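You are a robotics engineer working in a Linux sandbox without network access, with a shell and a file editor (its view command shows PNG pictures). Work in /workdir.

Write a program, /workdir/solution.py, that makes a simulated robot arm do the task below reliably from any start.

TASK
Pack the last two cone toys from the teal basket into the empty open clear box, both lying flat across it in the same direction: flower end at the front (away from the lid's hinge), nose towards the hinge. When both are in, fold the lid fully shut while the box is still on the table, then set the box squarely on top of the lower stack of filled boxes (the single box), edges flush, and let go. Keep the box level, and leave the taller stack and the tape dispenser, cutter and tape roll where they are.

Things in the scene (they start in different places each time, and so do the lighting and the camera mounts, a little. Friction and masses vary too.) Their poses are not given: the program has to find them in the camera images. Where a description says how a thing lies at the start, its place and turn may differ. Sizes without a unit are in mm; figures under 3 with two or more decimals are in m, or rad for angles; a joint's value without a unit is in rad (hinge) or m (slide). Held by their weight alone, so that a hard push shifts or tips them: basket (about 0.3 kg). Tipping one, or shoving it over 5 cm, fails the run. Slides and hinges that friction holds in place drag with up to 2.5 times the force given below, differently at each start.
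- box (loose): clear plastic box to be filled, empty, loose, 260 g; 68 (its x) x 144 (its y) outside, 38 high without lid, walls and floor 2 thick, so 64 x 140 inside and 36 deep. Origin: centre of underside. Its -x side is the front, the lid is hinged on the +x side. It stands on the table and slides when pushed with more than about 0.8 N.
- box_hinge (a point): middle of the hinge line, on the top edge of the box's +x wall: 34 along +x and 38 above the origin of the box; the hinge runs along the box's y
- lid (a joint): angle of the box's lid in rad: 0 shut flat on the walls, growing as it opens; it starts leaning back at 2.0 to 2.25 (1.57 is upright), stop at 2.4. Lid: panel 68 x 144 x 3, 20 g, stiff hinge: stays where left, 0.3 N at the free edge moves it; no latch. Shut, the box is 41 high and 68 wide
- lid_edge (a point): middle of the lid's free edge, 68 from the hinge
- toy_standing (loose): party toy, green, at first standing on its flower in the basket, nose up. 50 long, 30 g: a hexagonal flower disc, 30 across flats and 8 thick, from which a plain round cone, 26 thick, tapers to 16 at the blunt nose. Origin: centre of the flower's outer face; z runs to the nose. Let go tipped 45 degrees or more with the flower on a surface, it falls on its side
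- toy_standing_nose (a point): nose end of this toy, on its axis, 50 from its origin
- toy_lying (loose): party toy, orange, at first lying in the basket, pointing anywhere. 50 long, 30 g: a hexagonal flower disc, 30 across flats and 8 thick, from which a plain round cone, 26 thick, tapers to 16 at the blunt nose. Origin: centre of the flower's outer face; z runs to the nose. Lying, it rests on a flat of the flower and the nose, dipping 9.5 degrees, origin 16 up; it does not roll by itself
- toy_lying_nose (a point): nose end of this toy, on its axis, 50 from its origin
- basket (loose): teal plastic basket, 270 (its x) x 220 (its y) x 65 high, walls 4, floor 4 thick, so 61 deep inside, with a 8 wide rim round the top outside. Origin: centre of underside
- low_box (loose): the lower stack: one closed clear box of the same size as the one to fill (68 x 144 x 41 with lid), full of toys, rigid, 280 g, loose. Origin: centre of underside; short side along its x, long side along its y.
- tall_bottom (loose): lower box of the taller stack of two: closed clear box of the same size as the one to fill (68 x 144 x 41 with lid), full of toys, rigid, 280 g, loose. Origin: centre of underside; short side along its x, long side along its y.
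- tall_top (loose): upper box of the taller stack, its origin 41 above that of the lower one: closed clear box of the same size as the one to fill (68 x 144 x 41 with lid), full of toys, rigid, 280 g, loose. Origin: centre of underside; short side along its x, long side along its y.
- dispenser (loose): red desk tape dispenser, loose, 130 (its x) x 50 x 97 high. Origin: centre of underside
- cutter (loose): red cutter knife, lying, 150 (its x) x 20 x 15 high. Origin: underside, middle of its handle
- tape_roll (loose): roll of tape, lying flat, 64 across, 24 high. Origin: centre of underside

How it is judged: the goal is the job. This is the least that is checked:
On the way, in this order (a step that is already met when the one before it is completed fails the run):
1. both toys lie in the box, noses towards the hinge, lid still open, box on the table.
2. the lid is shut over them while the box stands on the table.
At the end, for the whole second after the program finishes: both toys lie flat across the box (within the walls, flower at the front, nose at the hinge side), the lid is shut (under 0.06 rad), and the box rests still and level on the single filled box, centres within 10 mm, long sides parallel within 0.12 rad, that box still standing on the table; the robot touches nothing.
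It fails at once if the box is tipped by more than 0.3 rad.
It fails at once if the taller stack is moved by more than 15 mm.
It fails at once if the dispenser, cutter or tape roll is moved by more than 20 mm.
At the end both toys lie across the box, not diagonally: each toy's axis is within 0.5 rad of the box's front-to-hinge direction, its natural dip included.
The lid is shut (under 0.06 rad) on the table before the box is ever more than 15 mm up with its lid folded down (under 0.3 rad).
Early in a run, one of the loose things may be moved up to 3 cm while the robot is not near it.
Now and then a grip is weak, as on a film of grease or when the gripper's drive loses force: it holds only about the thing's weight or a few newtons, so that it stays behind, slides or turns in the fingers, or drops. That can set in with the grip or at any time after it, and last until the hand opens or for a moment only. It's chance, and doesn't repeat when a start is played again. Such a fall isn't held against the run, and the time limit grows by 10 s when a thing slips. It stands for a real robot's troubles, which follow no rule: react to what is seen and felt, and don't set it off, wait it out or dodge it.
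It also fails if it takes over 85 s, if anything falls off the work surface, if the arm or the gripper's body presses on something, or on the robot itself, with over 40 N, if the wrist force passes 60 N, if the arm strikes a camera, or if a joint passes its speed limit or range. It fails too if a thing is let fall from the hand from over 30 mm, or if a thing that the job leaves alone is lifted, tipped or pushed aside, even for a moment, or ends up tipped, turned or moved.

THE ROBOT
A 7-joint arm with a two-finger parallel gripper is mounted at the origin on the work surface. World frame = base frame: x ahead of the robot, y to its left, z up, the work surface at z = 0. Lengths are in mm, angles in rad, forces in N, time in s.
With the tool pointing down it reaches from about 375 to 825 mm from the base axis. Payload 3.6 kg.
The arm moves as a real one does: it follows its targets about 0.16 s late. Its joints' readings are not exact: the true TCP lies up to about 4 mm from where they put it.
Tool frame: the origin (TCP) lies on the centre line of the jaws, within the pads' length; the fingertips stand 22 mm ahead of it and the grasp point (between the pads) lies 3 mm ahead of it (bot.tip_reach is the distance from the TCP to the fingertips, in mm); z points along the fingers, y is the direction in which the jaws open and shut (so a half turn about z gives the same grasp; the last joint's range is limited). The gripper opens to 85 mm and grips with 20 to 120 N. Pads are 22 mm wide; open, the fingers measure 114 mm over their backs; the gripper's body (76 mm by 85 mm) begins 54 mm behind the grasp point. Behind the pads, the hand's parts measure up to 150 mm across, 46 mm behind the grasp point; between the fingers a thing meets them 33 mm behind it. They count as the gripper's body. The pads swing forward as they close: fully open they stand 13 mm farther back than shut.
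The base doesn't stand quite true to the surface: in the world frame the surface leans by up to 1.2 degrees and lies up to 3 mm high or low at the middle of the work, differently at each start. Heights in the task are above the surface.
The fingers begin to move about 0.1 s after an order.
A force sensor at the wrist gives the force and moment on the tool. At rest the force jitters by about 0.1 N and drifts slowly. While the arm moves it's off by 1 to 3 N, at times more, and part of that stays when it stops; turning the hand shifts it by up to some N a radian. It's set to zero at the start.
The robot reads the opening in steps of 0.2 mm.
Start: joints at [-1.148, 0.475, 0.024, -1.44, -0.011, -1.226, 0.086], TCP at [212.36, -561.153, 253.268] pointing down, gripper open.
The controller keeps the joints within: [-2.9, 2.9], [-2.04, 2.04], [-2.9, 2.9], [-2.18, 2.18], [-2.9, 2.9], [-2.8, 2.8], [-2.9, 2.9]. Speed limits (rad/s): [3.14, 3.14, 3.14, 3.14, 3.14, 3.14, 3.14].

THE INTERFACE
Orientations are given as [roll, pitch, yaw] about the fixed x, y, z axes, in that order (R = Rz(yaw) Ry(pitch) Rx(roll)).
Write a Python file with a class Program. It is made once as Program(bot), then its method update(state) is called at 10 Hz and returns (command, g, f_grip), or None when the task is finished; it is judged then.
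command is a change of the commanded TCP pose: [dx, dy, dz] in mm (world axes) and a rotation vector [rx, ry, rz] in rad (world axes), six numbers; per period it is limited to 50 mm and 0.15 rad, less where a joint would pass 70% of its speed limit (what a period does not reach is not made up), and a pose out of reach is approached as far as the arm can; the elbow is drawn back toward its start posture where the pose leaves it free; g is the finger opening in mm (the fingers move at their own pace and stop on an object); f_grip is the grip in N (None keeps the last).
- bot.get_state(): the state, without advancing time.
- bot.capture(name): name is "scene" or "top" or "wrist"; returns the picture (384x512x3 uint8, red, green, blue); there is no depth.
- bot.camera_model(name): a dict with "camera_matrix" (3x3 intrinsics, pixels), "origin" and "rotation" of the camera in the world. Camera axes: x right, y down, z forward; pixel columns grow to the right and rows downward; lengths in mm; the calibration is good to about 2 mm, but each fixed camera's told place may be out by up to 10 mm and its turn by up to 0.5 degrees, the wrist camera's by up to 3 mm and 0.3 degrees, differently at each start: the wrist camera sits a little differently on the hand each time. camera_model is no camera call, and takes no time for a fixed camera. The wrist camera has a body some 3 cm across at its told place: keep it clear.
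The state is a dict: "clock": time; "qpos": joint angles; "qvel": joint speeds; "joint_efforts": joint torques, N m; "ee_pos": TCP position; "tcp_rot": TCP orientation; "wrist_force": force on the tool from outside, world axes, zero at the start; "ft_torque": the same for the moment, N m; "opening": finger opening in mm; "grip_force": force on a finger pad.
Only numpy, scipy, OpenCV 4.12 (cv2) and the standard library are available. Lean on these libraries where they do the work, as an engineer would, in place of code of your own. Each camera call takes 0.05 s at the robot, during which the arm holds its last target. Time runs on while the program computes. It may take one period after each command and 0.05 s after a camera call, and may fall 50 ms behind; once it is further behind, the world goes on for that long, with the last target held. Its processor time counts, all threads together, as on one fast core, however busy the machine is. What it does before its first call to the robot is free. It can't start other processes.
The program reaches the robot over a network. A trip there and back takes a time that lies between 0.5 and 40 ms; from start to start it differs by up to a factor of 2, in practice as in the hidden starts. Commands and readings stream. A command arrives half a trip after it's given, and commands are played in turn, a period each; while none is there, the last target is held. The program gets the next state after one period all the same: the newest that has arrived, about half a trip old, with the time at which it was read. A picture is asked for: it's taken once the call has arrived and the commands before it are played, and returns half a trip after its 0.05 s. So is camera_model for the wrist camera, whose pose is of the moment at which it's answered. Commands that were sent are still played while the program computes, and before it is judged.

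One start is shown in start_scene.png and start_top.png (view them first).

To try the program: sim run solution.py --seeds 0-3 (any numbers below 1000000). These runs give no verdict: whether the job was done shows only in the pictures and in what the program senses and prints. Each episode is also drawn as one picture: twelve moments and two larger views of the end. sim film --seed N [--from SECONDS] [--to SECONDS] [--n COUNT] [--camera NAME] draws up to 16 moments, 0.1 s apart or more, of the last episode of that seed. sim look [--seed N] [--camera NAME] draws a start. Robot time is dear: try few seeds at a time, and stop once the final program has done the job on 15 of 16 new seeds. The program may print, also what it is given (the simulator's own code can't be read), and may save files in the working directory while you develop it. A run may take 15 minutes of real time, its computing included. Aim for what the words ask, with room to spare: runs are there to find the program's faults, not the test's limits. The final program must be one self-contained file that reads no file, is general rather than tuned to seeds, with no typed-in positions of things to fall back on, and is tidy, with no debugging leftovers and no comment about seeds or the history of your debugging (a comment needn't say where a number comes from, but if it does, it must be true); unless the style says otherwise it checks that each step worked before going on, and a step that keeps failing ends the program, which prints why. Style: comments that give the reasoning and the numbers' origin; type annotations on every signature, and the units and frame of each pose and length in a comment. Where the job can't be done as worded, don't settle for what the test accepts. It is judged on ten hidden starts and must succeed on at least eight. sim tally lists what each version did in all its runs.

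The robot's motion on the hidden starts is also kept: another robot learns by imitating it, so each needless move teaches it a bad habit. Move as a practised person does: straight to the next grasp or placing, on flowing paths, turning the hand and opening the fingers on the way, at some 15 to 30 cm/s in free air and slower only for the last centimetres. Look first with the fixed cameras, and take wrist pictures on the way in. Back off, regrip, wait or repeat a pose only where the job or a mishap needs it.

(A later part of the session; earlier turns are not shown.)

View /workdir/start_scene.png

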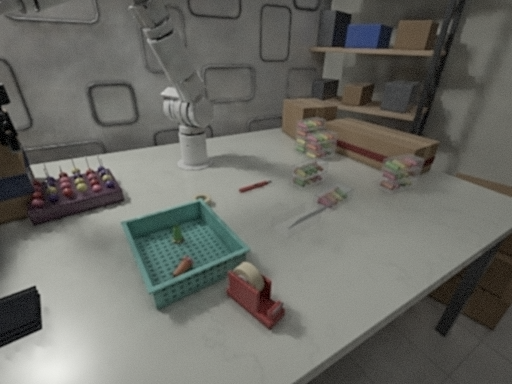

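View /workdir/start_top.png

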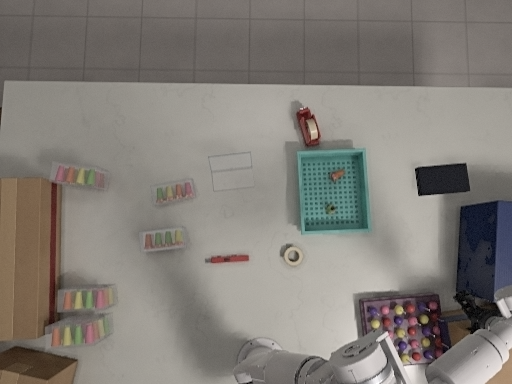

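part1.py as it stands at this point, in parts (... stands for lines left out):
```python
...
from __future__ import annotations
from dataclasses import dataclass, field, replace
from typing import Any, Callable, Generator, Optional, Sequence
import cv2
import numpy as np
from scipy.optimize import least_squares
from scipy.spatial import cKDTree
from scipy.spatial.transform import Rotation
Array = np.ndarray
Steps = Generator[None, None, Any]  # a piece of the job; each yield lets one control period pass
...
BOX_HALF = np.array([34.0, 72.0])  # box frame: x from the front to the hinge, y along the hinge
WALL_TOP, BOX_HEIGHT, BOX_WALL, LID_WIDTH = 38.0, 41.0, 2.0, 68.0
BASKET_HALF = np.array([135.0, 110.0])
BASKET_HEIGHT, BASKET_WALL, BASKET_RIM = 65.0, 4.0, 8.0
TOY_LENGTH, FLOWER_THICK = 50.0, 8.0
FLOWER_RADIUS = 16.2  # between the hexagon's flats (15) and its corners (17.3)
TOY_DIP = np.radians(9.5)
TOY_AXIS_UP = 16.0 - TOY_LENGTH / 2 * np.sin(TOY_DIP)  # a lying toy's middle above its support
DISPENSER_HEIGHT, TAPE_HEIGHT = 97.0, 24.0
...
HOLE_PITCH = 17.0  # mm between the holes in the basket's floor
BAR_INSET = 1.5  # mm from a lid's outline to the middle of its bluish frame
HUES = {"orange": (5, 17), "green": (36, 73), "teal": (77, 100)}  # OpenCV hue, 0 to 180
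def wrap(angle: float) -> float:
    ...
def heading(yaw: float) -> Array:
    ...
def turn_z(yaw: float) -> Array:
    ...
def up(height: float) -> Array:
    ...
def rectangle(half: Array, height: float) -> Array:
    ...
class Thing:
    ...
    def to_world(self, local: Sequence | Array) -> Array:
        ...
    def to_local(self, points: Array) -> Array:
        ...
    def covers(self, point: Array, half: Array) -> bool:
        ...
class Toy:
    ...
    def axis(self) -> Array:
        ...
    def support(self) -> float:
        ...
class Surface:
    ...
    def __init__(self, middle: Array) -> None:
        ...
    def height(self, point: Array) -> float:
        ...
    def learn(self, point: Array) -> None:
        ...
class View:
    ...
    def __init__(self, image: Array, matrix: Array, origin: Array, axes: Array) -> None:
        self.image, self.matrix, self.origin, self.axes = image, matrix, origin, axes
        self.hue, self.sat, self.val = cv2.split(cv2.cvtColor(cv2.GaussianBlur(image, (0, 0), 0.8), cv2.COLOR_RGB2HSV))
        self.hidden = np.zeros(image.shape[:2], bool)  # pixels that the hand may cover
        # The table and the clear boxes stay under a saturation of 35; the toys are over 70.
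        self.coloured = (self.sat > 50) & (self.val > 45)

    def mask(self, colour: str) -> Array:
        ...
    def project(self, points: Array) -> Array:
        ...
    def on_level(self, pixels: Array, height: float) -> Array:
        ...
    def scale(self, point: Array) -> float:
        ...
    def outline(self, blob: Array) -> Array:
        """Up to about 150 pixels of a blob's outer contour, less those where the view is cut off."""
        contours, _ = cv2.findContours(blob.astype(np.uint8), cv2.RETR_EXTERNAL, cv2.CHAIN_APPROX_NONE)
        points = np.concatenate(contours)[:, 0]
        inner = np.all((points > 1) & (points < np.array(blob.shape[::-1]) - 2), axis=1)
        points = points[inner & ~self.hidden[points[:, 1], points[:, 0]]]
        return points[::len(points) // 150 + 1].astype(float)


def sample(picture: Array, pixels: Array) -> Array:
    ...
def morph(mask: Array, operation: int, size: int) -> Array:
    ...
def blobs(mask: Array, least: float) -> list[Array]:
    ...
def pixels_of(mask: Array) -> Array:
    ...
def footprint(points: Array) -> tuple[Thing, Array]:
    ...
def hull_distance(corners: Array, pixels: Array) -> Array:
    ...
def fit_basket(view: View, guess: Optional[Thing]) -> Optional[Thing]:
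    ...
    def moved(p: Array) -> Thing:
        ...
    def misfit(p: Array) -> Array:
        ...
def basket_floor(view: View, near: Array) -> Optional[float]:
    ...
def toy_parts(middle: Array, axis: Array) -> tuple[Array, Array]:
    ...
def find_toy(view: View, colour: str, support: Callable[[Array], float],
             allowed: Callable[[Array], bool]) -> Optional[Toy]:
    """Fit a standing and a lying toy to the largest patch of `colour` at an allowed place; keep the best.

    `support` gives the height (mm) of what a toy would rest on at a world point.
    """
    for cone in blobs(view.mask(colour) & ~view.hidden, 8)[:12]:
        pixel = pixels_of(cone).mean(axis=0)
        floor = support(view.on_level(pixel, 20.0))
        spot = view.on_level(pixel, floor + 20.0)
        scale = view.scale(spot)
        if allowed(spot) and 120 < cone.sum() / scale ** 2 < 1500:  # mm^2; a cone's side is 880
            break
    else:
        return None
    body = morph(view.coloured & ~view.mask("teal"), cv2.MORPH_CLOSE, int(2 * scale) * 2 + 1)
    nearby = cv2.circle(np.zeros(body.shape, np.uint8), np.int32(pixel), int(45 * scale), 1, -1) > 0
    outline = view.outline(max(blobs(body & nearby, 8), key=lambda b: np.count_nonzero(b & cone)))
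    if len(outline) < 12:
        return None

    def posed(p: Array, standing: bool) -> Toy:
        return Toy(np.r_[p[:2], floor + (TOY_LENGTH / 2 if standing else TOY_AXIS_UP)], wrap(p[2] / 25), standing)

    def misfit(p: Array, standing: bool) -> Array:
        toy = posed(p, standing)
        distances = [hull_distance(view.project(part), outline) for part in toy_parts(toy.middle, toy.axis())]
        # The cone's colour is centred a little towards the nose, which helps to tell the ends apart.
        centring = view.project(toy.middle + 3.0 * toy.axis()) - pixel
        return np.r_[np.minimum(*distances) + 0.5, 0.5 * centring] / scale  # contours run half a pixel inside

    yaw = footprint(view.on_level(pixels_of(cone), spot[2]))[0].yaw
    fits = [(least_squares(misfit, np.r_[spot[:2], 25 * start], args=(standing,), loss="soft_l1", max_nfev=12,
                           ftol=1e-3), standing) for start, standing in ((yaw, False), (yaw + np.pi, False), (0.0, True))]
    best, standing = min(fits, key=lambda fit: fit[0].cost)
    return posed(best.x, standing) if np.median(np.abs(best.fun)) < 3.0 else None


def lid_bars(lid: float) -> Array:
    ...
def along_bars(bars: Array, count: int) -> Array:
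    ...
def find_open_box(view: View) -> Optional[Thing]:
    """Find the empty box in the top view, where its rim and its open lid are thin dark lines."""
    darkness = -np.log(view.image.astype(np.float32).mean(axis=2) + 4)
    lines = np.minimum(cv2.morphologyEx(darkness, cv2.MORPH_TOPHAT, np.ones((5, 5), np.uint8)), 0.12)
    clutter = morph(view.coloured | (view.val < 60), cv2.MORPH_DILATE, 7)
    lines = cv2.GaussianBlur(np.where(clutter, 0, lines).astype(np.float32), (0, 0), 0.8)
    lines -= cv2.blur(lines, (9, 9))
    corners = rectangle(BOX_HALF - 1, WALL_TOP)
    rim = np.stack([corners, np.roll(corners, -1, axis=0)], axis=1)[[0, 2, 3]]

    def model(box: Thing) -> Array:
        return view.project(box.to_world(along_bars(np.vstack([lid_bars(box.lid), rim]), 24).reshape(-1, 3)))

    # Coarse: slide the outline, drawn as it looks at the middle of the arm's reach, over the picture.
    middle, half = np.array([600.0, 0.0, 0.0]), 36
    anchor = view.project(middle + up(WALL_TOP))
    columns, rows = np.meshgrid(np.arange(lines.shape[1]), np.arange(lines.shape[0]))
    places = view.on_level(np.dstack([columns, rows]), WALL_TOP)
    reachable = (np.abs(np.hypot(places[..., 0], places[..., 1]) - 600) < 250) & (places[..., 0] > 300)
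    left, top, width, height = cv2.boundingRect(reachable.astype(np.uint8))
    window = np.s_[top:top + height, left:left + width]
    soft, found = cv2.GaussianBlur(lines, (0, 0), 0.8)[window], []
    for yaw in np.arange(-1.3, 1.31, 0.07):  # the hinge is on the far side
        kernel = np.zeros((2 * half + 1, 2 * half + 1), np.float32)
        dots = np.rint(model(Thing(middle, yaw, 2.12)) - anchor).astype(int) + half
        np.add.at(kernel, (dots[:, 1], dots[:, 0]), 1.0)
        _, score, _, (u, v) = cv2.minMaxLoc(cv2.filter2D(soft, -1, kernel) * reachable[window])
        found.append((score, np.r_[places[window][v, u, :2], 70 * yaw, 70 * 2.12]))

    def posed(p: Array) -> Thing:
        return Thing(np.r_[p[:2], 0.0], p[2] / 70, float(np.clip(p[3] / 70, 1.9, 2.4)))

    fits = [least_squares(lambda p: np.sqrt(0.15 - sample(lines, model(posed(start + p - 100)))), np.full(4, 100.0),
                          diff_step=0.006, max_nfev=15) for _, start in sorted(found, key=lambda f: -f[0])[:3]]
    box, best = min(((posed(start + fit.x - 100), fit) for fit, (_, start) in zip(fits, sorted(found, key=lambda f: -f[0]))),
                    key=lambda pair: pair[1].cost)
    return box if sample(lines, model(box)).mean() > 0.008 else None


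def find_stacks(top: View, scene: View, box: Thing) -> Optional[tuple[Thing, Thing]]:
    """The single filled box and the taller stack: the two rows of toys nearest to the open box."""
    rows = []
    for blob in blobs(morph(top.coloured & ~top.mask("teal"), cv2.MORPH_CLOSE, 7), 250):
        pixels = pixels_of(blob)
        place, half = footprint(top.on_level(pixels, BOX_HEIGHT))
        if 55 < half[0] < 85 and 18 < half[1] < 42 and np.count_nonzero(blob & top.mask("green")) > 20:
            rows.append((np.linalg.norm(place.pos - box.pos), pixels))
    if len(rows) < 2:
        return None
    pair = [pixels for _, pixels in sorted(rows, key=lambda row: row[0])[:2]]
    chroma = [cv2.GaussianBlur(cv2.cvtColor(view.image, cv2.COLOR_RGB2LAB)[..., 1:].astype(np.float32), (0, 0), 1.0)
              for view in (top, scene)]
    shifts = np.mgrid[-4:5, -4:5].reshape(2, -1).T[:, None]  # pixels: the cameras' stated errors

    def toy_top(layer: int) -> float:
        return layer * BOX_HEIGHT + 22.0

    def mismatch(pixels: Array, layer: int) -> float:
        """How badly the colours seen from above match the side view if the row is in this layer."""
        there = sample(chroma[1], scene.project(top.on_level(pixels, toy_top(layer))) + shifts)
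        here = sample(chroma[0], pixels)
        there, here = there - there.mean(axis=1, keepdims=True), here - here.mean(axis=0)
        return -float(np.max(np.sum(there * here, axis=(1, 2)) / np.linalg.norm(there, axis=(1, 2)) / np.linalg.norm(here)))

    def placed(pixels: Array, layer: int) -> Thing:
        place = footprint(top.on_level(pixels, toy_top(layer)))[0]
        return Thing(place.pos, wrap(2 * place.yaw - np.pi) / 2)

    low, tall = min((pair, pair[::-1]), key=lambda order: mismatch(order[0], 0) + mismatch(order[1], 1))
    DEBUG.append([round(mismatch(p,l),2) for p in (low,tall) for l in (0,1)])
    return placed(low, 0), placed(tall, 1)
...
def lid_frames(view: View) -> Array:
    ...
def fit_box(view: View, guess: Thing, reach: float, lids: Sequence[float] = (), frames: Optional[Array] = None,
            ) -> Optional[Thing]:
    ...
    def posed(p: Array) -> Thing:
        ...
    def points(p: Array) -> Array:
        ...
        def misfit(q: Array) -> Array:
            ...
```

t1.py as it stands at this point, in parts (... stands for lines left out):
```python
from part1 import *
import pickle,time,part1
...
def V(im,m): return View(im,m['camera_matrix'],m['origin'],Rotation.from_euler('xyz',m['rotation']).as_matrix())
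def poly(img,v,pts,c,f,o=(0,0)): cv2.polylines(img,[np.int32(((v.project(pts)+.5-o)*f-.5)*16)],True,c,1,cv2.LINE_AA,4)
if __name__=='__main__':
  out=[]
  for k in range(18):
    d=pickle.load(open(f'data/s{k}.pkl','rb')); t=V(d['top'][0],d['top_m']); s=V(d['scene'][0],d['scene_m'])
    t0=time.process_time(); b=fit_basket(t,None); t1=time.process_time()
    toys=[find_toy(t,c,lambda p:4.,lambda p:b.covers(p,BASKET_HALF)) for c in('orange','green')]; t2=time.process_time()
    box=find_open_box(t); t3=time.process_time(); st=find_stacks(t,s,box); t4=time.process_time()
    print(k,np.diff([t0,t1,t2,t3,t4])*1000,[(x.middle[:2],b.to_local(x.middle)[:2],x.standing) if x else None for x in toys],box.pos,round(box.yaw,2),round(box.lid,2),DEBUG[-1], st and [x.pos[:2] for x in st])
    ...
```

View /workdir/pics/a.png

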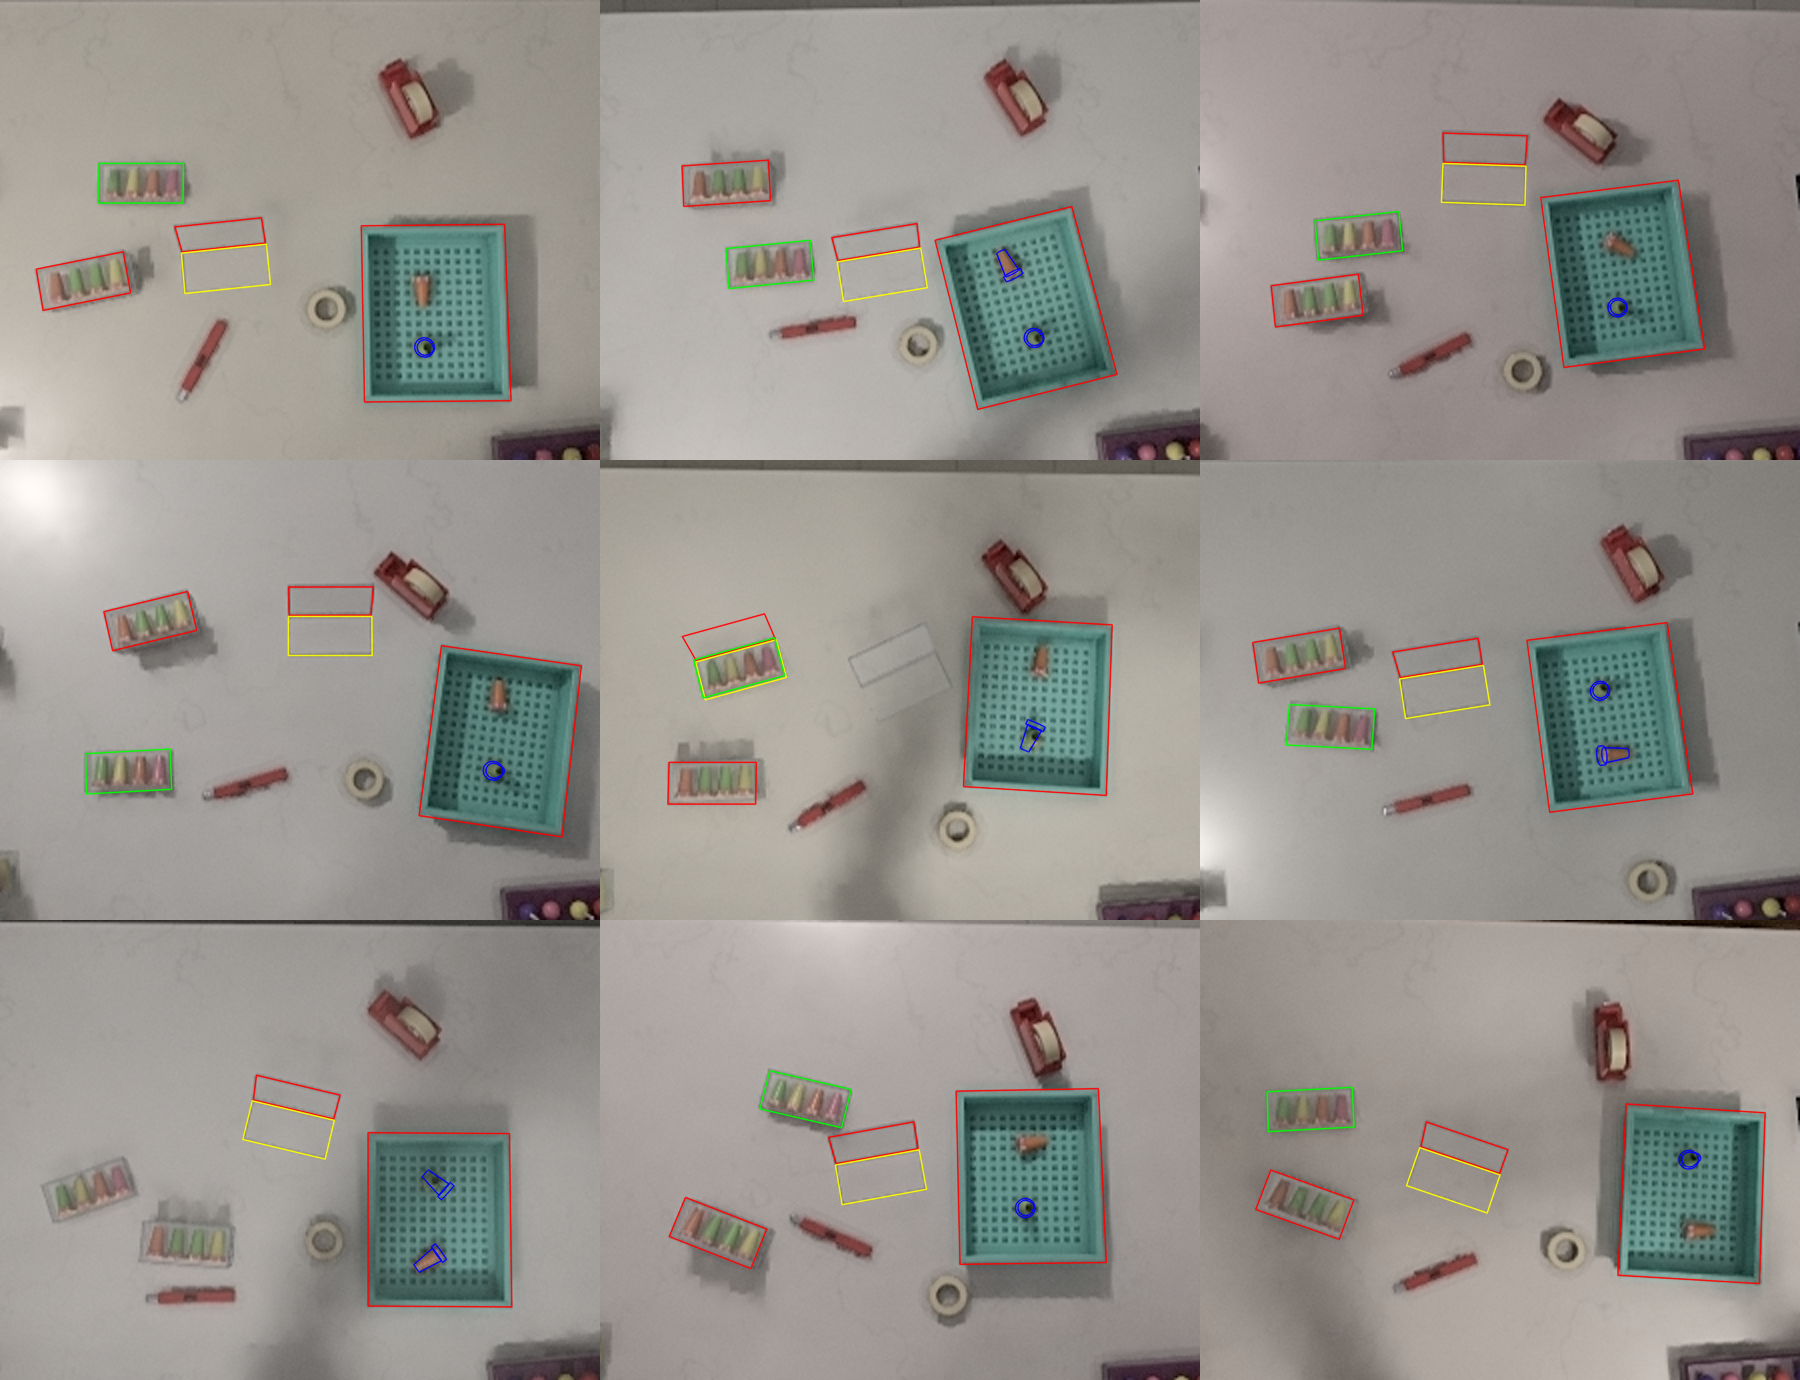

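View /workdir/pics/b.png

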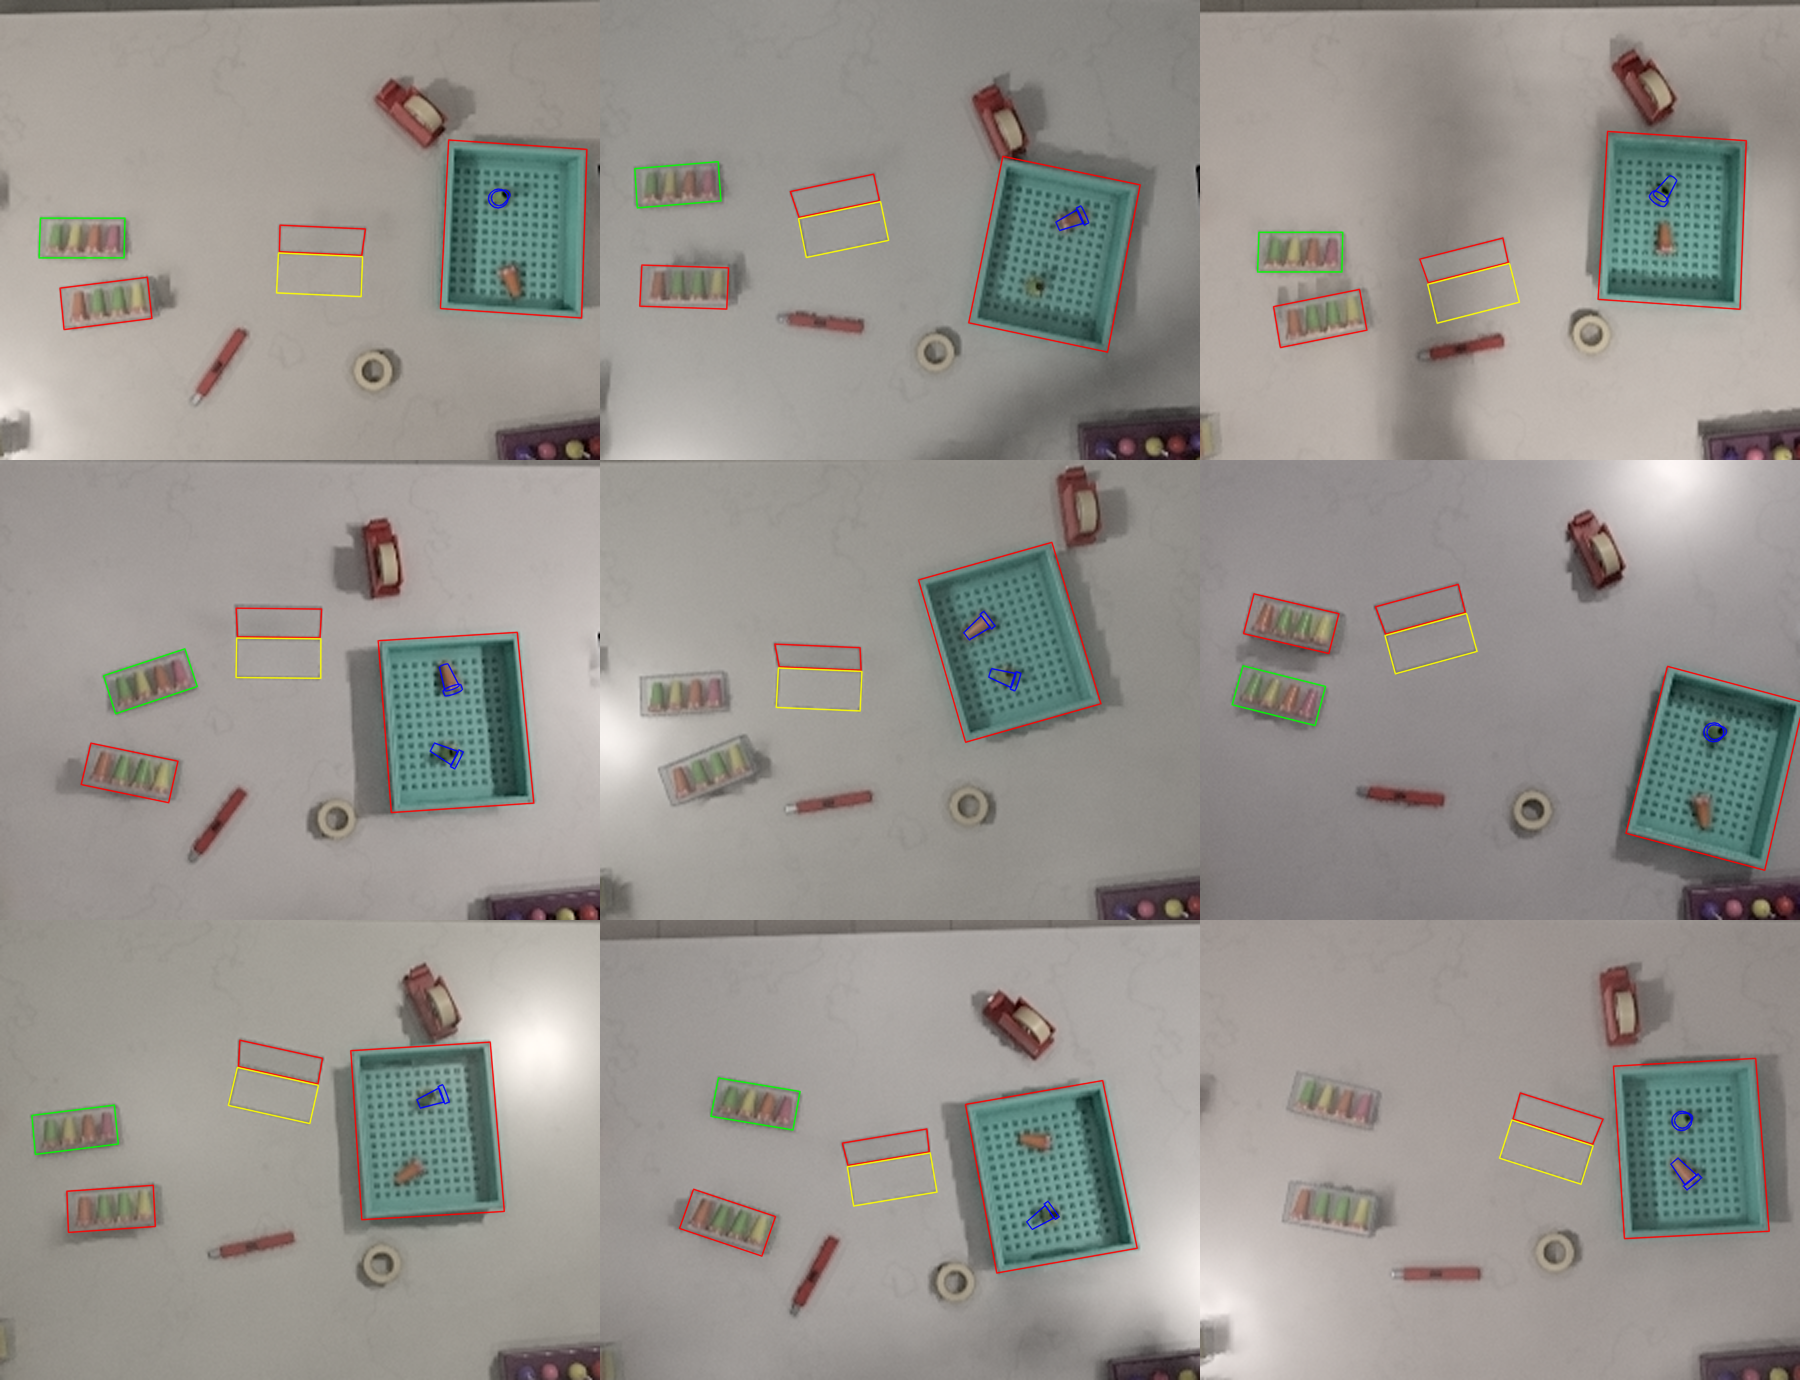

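```bash
cd /workdir; python3 - <<'E'
s=open('part1.py').read()
a=s.index('    body = morph(view.coloured & ~view.mask("teal")'); b=s.index('    if len(outline) < 12:')
s=s[:a]+'''    # The toy is what differs in tint from the ground round it; shadows differ in brightness only.
    nearby = cv2.circle(np.zeros(cone.shape, np.uint8), np.int32(pixel), int(45 * scale), 1, -1) > 0
    colours = view.smooth[nearby] + 8.0
    tints = colours / colours.sum(axis=1, keepdims=True)
    differs = np.linalg.norm(tints - np.median(tints[~view.hidden[nearby]], axis=0), axis=1)
    body = np.zeros_like(cone)
    body[nearby] = differs > max(0.04, 0.4 * np.median(differs[cone[nearby]]))
    body = morph(body & ~view.mask("teal") & ~view.hidden | cone, cv2.MORPH_CLOSE, int(1.5 * scale) * 2 + 1)
    outline = view.outline(max(blobs(body, 8), key=lambda blob: np.count_nonzero(blob & cone)))
'''+s[b:]
s=s.replace('''        self.hue, self.sat, self.val = cv2.split(cv2.cvtColor(cv2.GaussianBlur(image, (0, 0), 0.8), cv2.COLOR_RGB2HSV))
''','''        self.smooth = cv2.GaussianBlur(image, (0, 0), 0.8)
        self.hue, self.sat, self.val = cv2.split(cv2.cvtColor(self.smooth, cv2.COLOR_RGB2HSV))
''')
s=s.replace("points = points[inner & ~self.hidden[points[:, 1], points[:, 0]]]","points = points[inner & ~morph(self.hidden, cv2.MORPH_DILATE, 5)[points[:, 1], points[:, 0]]]")
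s=s.replace("return posed(best.x, standing) if np.median(np.abs(best.fun)) < 3.0 else None","DEBUG.append(([round(f[0].cost,1) for f in fits],np.median(np.abs(best.fun)).round(2)))\n    return posed(best.x, standing) if np.median(np.abs(best.fun)) < 2.0 + 1.0 / scale else None")
s=s.replace("clutter = morph(view.coloured | (view.val < 60), cv2.MORPH_DILATE, 7)","clutter = morph(view.coloured | (view.val < 60), cv2.MORPH_DILATE, 11)")
s=s.replace('''    for blob in blobs(morph(top.coloured & ~top.mask("teal"), cv2.MORPH_CLOSE, 7), 250):
''','''    tints = (top.smooth + 8.0) / (top.smooth + 8.0).sum(axis=2, keepdims=True)
    tinted = np.linalg.norm(tints - np.median(tints[::4, ::4], axis=(0, 1)), axis=2) > 0.035  # the table fills the view
    for blob in blobs(morph(tinted & ~morph(top.mask("teal"), cv2.MORPH_DILATE, 5), cv2.MORPH_CLOSE, 5), 250):
''')
s=s.replace("        if 55 < half[0]","        if DEBUG and 0: print(place.pos,half,np.count_nonzero(blob & top.mask('green')))\n        if 55 < half[0]").replace('top.mask("green")) > 20','top.mask("green")) > 10')
open('part1.py','w').write(s)
E
sed -i 's/DEBUG\[-1\], st/DEBUG[-3:], st/; s/(x.middle\[:2\],b.to_local(x.middle)\[:2\],x.standing)/int(np.hypot(*x.middle[:2]))/' t1.py; OMP_NUM_THREADS=1 python3 t1.py | sed 's/np.float64//g'
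```

View /workdir/pics/a.png

View /workdir/pics/b.png

```text
0 [ 13.2  48.5 225.7 124. ] [None, 430] [504.9 114.1   0. ] 0.09 2.17 [([(73.5), (74.2), (31.6)], (1.67)), [-0.9, -0.93, -0.32, -0.76]] [array([653.2, 257.9]), array([484.5, 341.8])]
1 [  9.3  55.3 261.7  46.8] [529, 430] [484.8  41.2   0. ] 0.14 2.14 [([(59.4), (85.3), (190.0)], (2.08)), ([(58.3), (55.7), (14.8)], (1.08)), [-0.9, -0.2, -0.62, -0.82]] [array([504.7, 231.7]), array([640.3, 296.4])]
2 [  9.9  46.3 272.   40.5] [None, 493] [652.2  19.2   0. ] -0.02 2.24 [[-0.9, -0.2, -0.62, -0.82], ([(48.2), (43.8), (18.7)], (1.15)), [-0.93, -0.64, -0.47, -0.85]] [array([559.7, 233.4]), array([448.6, 289.8])]
3 [  6.1  31.8 206.3  41.9] [None, 528] [640.3 -38.4   0. ] 0.03 2.16 [[-0.93, -0.64, -0.47, -0.85], ([(54.5), (75.6), (26.1)], (1.36)), [-0.92, -0.54, -0.08, -0.88]] [array([400.6, 298.5]), array([651. , 264.7])]
4 [ 12.   40.  217.6  35.8] [None, 532] [568.1  -2.9   0. ] 0.44 2.11 [[-0.92, -0.54, -0.08, -0.88], ([(64.5), (49.7), (13.2)], (0.84)), [-0.92, -0.64, -0.46, -0.85]] [array([601.8, 285.8]), array([406.4, 316.9])]
5 [  7.3  51.2 225.3  37.7] [488, 583] [553.1  85.4   0. ] 0.14 2.16 [([(88.0), (47.1), (203.9)], (1.26)), ([(76.3), (59.1), (21.5)], (1.24)), [-0.92, -0.67, -0.17, -0.81]] [array([498.3, 277.1]), array([613.7, 321.2])]
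6 [ 13.3  64.5 216.7  19.6] [450, 573] [602.9   4.6   0. ] -0.22 2.12 [[-0.92, -0.67, -0.17, -0.81], ([(97.4), (76.3), (209.6)], (2.44)), ([(33.1), (46.4), (19.7)], (1.26))] None
7 [ 10.3  34.9 224.8  36. ] [None, 515] [516.1  43.2   0. ] 0.22 2.19 [([(33.1), (46.4), (19.7)], (1.26)), ([(48.7), (54.5), (14.3)], (0.93)), [-0.97, -0.7, -0.47, -0.91]] [array([645.3, 177.7]), array([413.6, 301.9])]
8 [  6.9  30.8 207.4  44.8] [None, 659] [510.3  57.2   0. ] -0.3 2.2 [[-0.97, -0.7, -0.47, -0.91], ([(42.8), (68.2), (16.4)], (0.88)), [-0.93, -0.57, -0.62, -0.74]] [array([626. , 301.8]), array([214.4, 572.4])]
9 [  7.8  30.6 207.8  36.3] [None, 720] [500.3 -33.2   0. ] -0.07 2.24 [[-0.93, -0.57, -0.62, -0.74], ([(85.0), (103.9), (33.5)], (1.68)), [-0.91, -0.76, -0.33, -0.79]] [array([572.4, 369.7]), array([460.8, 320.1])]
10 [  7.5  47.1 214.6  35.4] [651, 514] [540.   84.3   0. ] 0.23 2.24 [([(42.1), (64.8), (163.3)], (1.64)), ([(70.1), (65.9), (29.6)], (1.57)), [-0.9, -0.65, -0.53, -0.83]] [array([610.4, 370.8]), array([437.8, 342.7])]
11 [  8.5  33.3 239.5  46.8] [None, 679] [448.5  57.3   0. ] 0.24 2.21 [[-0.9, -0.65, -0.53, -0.83], ([(88.4), (71.6), (26.7)], (1.56)), [-0.93, -0.37, -0.71, -0.85]] [array([522. , 353.1]), array([408.2, 306.2])]
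12 [  9.4  85.3 248.8  35.7] [647, 528] [619.2  32.8   0. ] -0.0 2.2 [([(55.3), (75.5), (168.7)], (2.2)), ([(52.8), (67.0), (11.2)], (0.86)), [-0.92, -0.26, -0.86, -0.89]] [array([578. , 248.6]), array([424.9, 270.7])]
13 [  7.4  43.4 204.7  21.3] [689, 619] [570.2 144.2   0. ] -0.05 2.08 [[-0.92, -0.26, -0.86, -0.89], ([(83.9), (78.5), (201.6)], (3.03)), ([(50.5), (43.6), (15.9)], (0.79))] None
14 [  9.4  46.2 227.5  42.2] [None, 612] [617.8 116.4   0. ] 0.3 2.21 [([(50.5), (43.6), (15.9)], (0.79)), ([(49.4), (64.7), (17.5)], (0.94)), [-0.89, -0.54, -0.44, -0.88]] [array([521.5, 369.9]), array([639.4, 343.2])]
15 [ 15.8  47.3 220.5  42.2] [None, 673] [646.  64.   0.] -0.21 2.12 [[-0.89, -0.54, -0.44, -0.88], ([(37.9), (24.1), (53.1)], (0.57)), [-0.92, -0.39, -0.5, -0.86]] [array([581.6, 403.4]), array([445.4, 326.3])]
16 [ 10.5  38.1 201.3  36.3] [None, 521] [521.3  18.3   0. ] 0.14 2.09 [[-0.92, -0.39, -0.5, -0.86], ([(73.7), (60.4), (14.7)], (0.56)), [-0.94, -0.4, -0.72, -0.89]] [array([656.5, 251.3]), array([454. , 289.8])]
17 [  8.2  46.8 215.3  35.4] [590, 667] [542.3 -55.8   0. ] -0.3 2.19 [([(66.6), (90.9), (195.1)], (2.31)), ([(66.7), (50.8), (14.2)], (0.84)), [-0.95, -0.45, -0.59, -0.79]] [array([623.1, 308.2]), array([196.3, 597.3])]
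```

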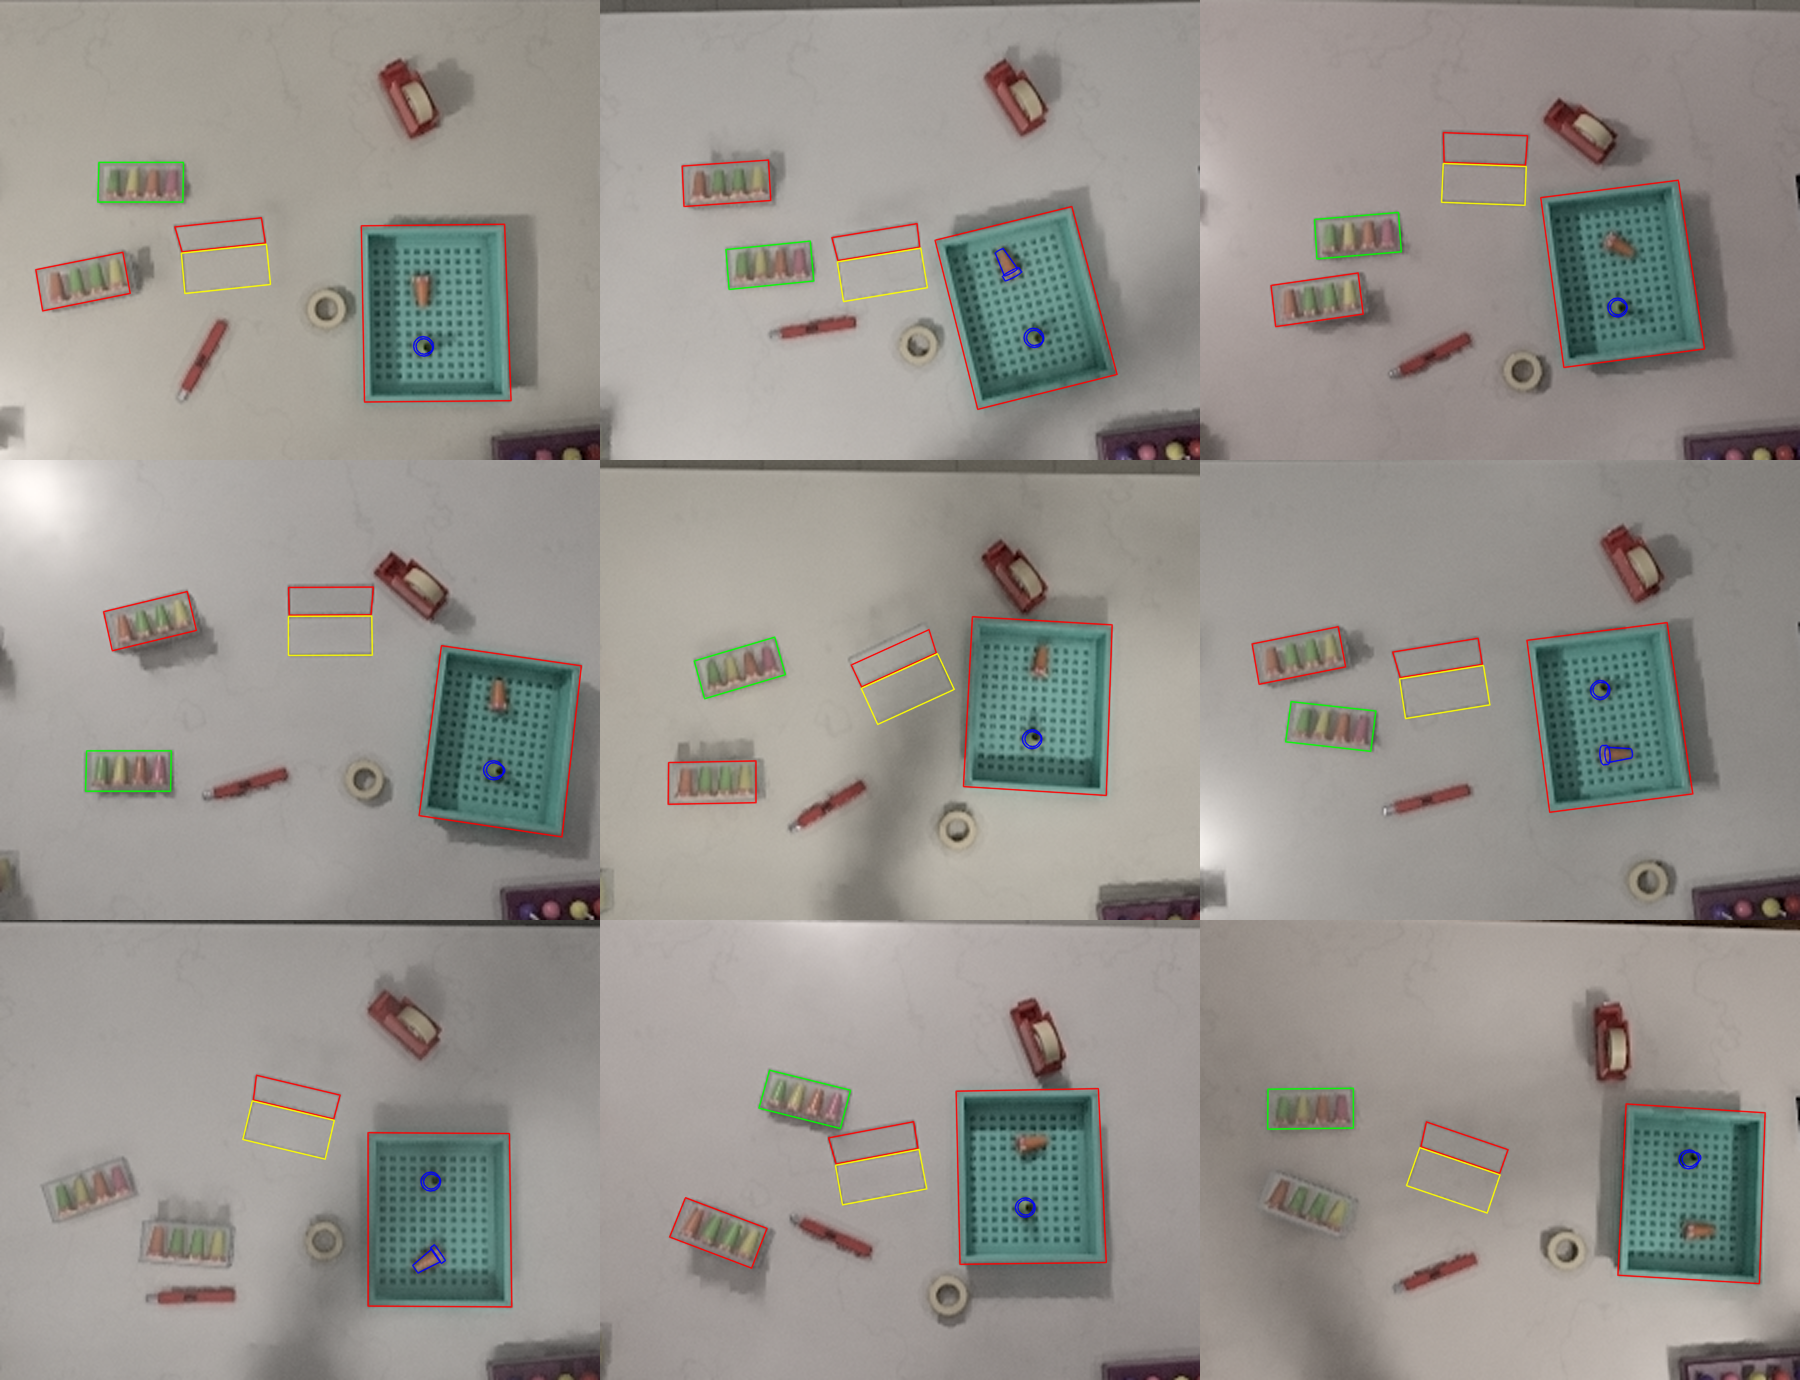

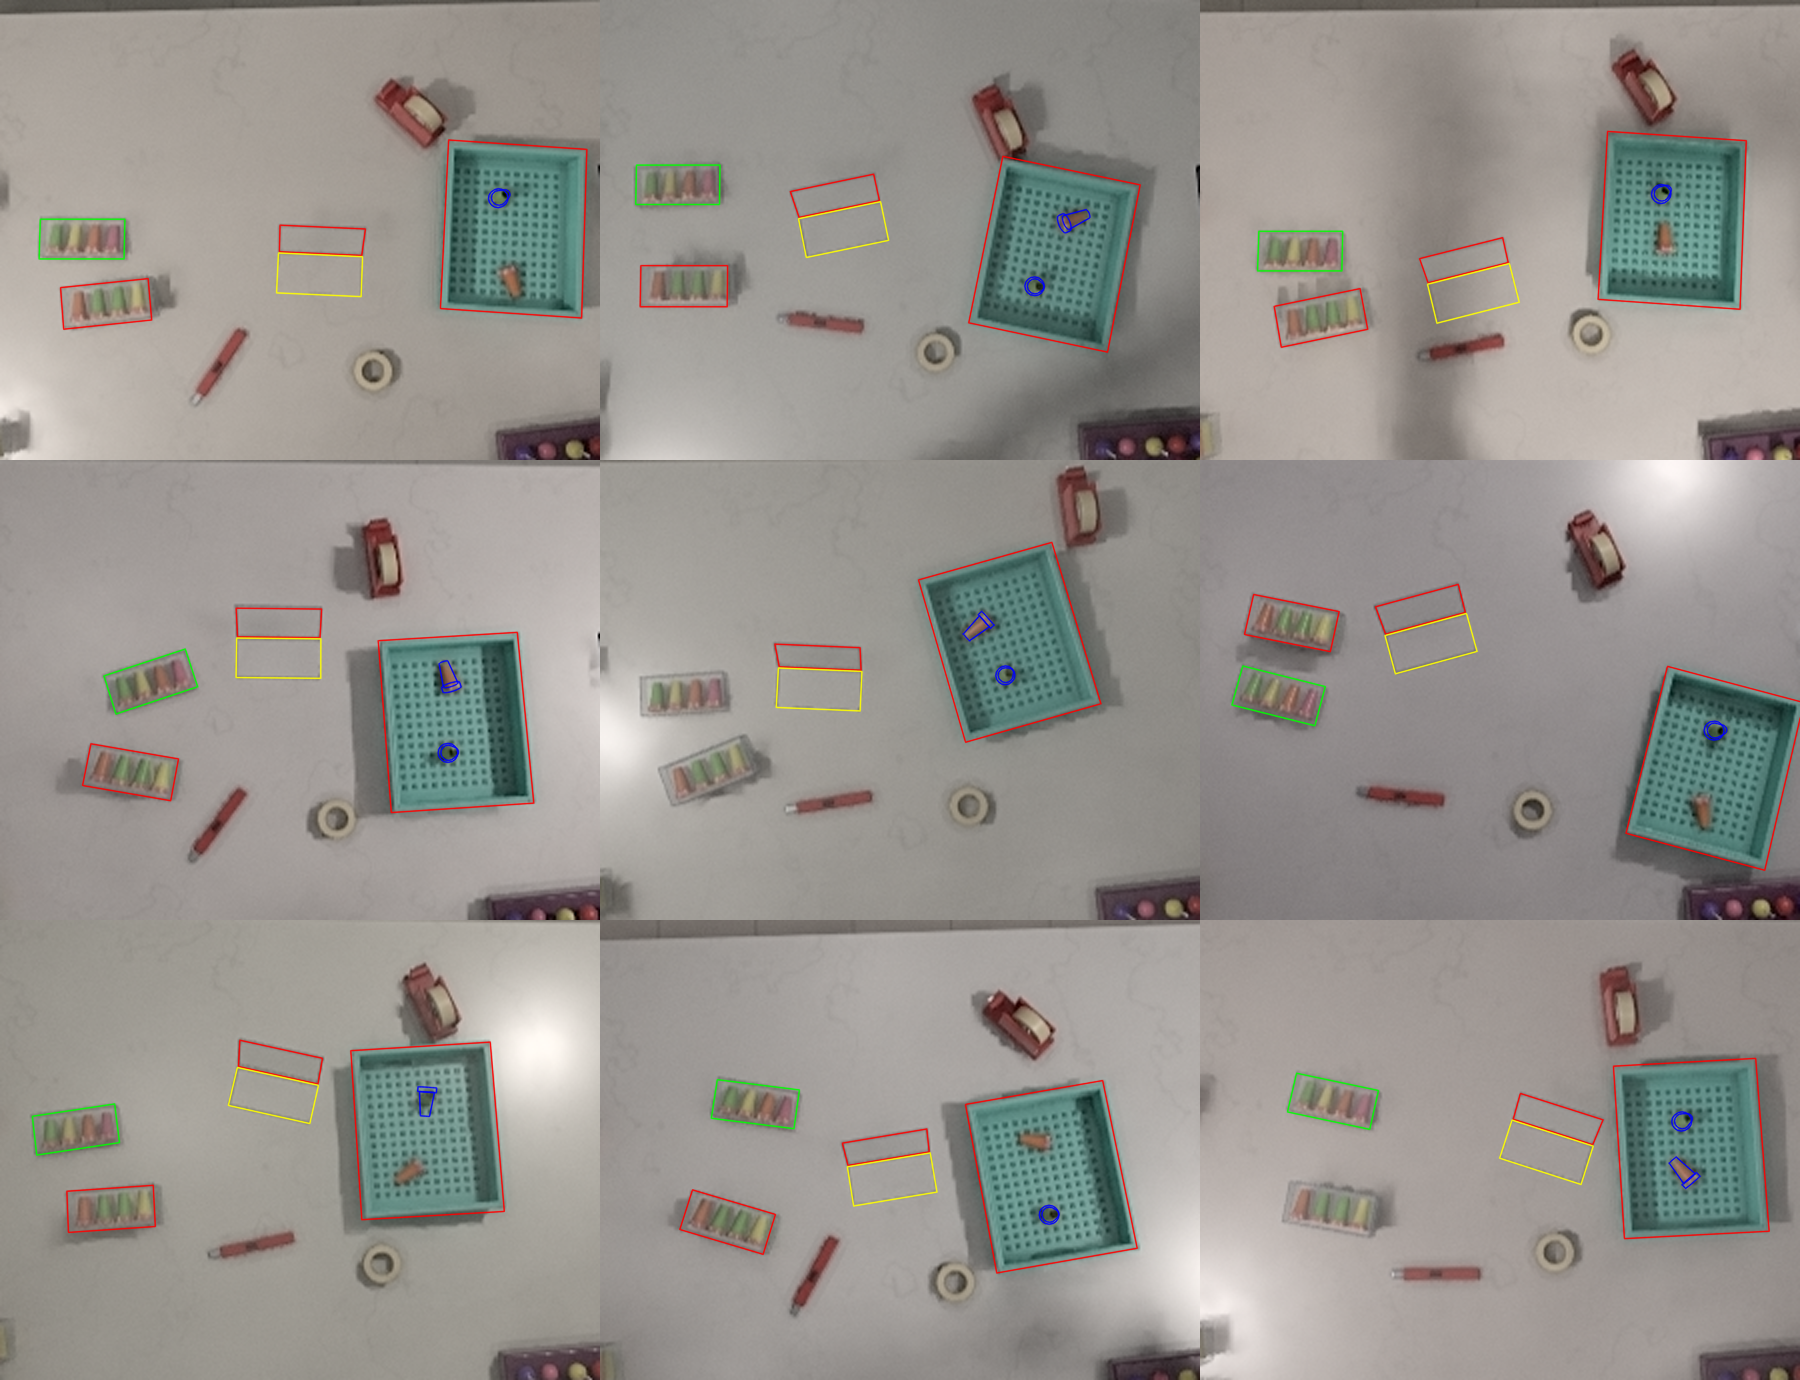

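```bash
cd /workdir; cat > t2.py <<'E'
from t1 import *
out=[]
for k in list(range(26)):
    d=pickle.load(open(f'data/s{min(k,17)}.pkl','rb')); im=d['top'][0] if k<18 else cv2.imread(f'data/top_{k}.png')[...,::-1].copy()
    t=V(im,d['top_m']); b=fit_basket(t,None)
    for bl in blobs(t.mask('orange'),8):
        c=pixels_of(bl).mean(0)
        if b.covers(t.on_level(c,20),BASKET_HALF):break
    f=im.astype(np.float32)+8; tint=f/f.sum(2,keepdims=True)
    near=cv2.circle(np.zeros(bl.shape,np.uint8),np.int32(c),11,1,-1)>0
    body=near&(tint[...,0]-tint[...,1]>-0.0)
    px=pixels_of(body); m=px.mean(0); w,v=np.linalg.eigh(np.cov(px.T)); ax=v[:,1]; s=(px-m)@ax
    T=tint[body]; 
    hue=np.arctan2(T[:,1]-T[:,2],T[:,0]-T[:,1]+0.12)
    c1=np.corrcoef(s,hue)[0,1]; c2=(s**3).mean()/s.std()**3; g=f[body].sum(1); c3=np.corrcoef(s,g)[0,1]; c4=np.corrcoef(s,T[:,2])[0,1]
    sg=np.sign(c1)
    print(k,len(px),np.round([c1*sg,c2*sg,c3*sg,c4*sg],2).tolist())
    u,v_=np.int32(m); img=cv2.resize(im[v_-14:v_+14,u-14:u+14,::-1],None,fx=8,fy=8,interpolation=cv2.INTER_CUBIC)
    cv2.arrowedLine(img,(116,116),tuple(np.int32(116+sg*ax*90)),(255,0,0),1); out.append(img)
out+=[out[0]*0]*2
cv2.imwrite('pics/a.png',np.vstack([np.hstack(out[7*r:7*r+7]) for r in range(4)]))
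E
python3 t2.py
```

View /workdir/pics/a.png

```text
0 105 [0.65, 0.12, -0.17, -0.35]
1 108 [0.74, 0.19, -0.19, -0.39]
2 99 [0.83, 0.16, -0.5, -0.41]
3 102 [0.78, 0.17, -0.09, -0.38]
4 91 [0.76, 0.14, -0.34, -0.46]
5 95 [0.83, 0.14, -0.56, -0.53]
6 109 [0.71, 0.12, -0.15, -0.26]
7 102 [0.73, 0.16, -0.14, -0.47]
8 94 [0.73, 0.12, -0.19, -0.49]
9 113 [0.75, 0.18, -0.29, -0.36]
10 90 [0.85, 0.16, -0.46, -0.58]
11 96 [0.8, 0.11, -0.43, -0.45]
12 101 [0.74, 0.15, -0.22, -0.45]
13 101 [0.67, 0.19, -0.01, -0.29]
14 103 [0.76, 0.16, -0.28, -0.5]
15 95 [0.78, 0.13, -0.29, -0.27]
16 98 [0.75, 0.18, -0.25, -0.27]
17 105 [0.8, 0.18, -0.04, -0.37]
18 113 [0.7, 0.16, -0.17, -0.37]
19 102 [0.7, 0.15, -0.12, -0.34]
20 93 [0.81, 0.2, 0.12, -0.5]
21 106 [0.75, 0.18, 0.05, -0.38]
22 107 [0.84, 0.2, -0.39, -0.45]
23 101 [0.72, 0.16, 0.15, -0.34]
24 104 [0.89, 0.19, -0.43, -0.56]
25 96 [0.78, 0.13, 0.02, -0.3]
```

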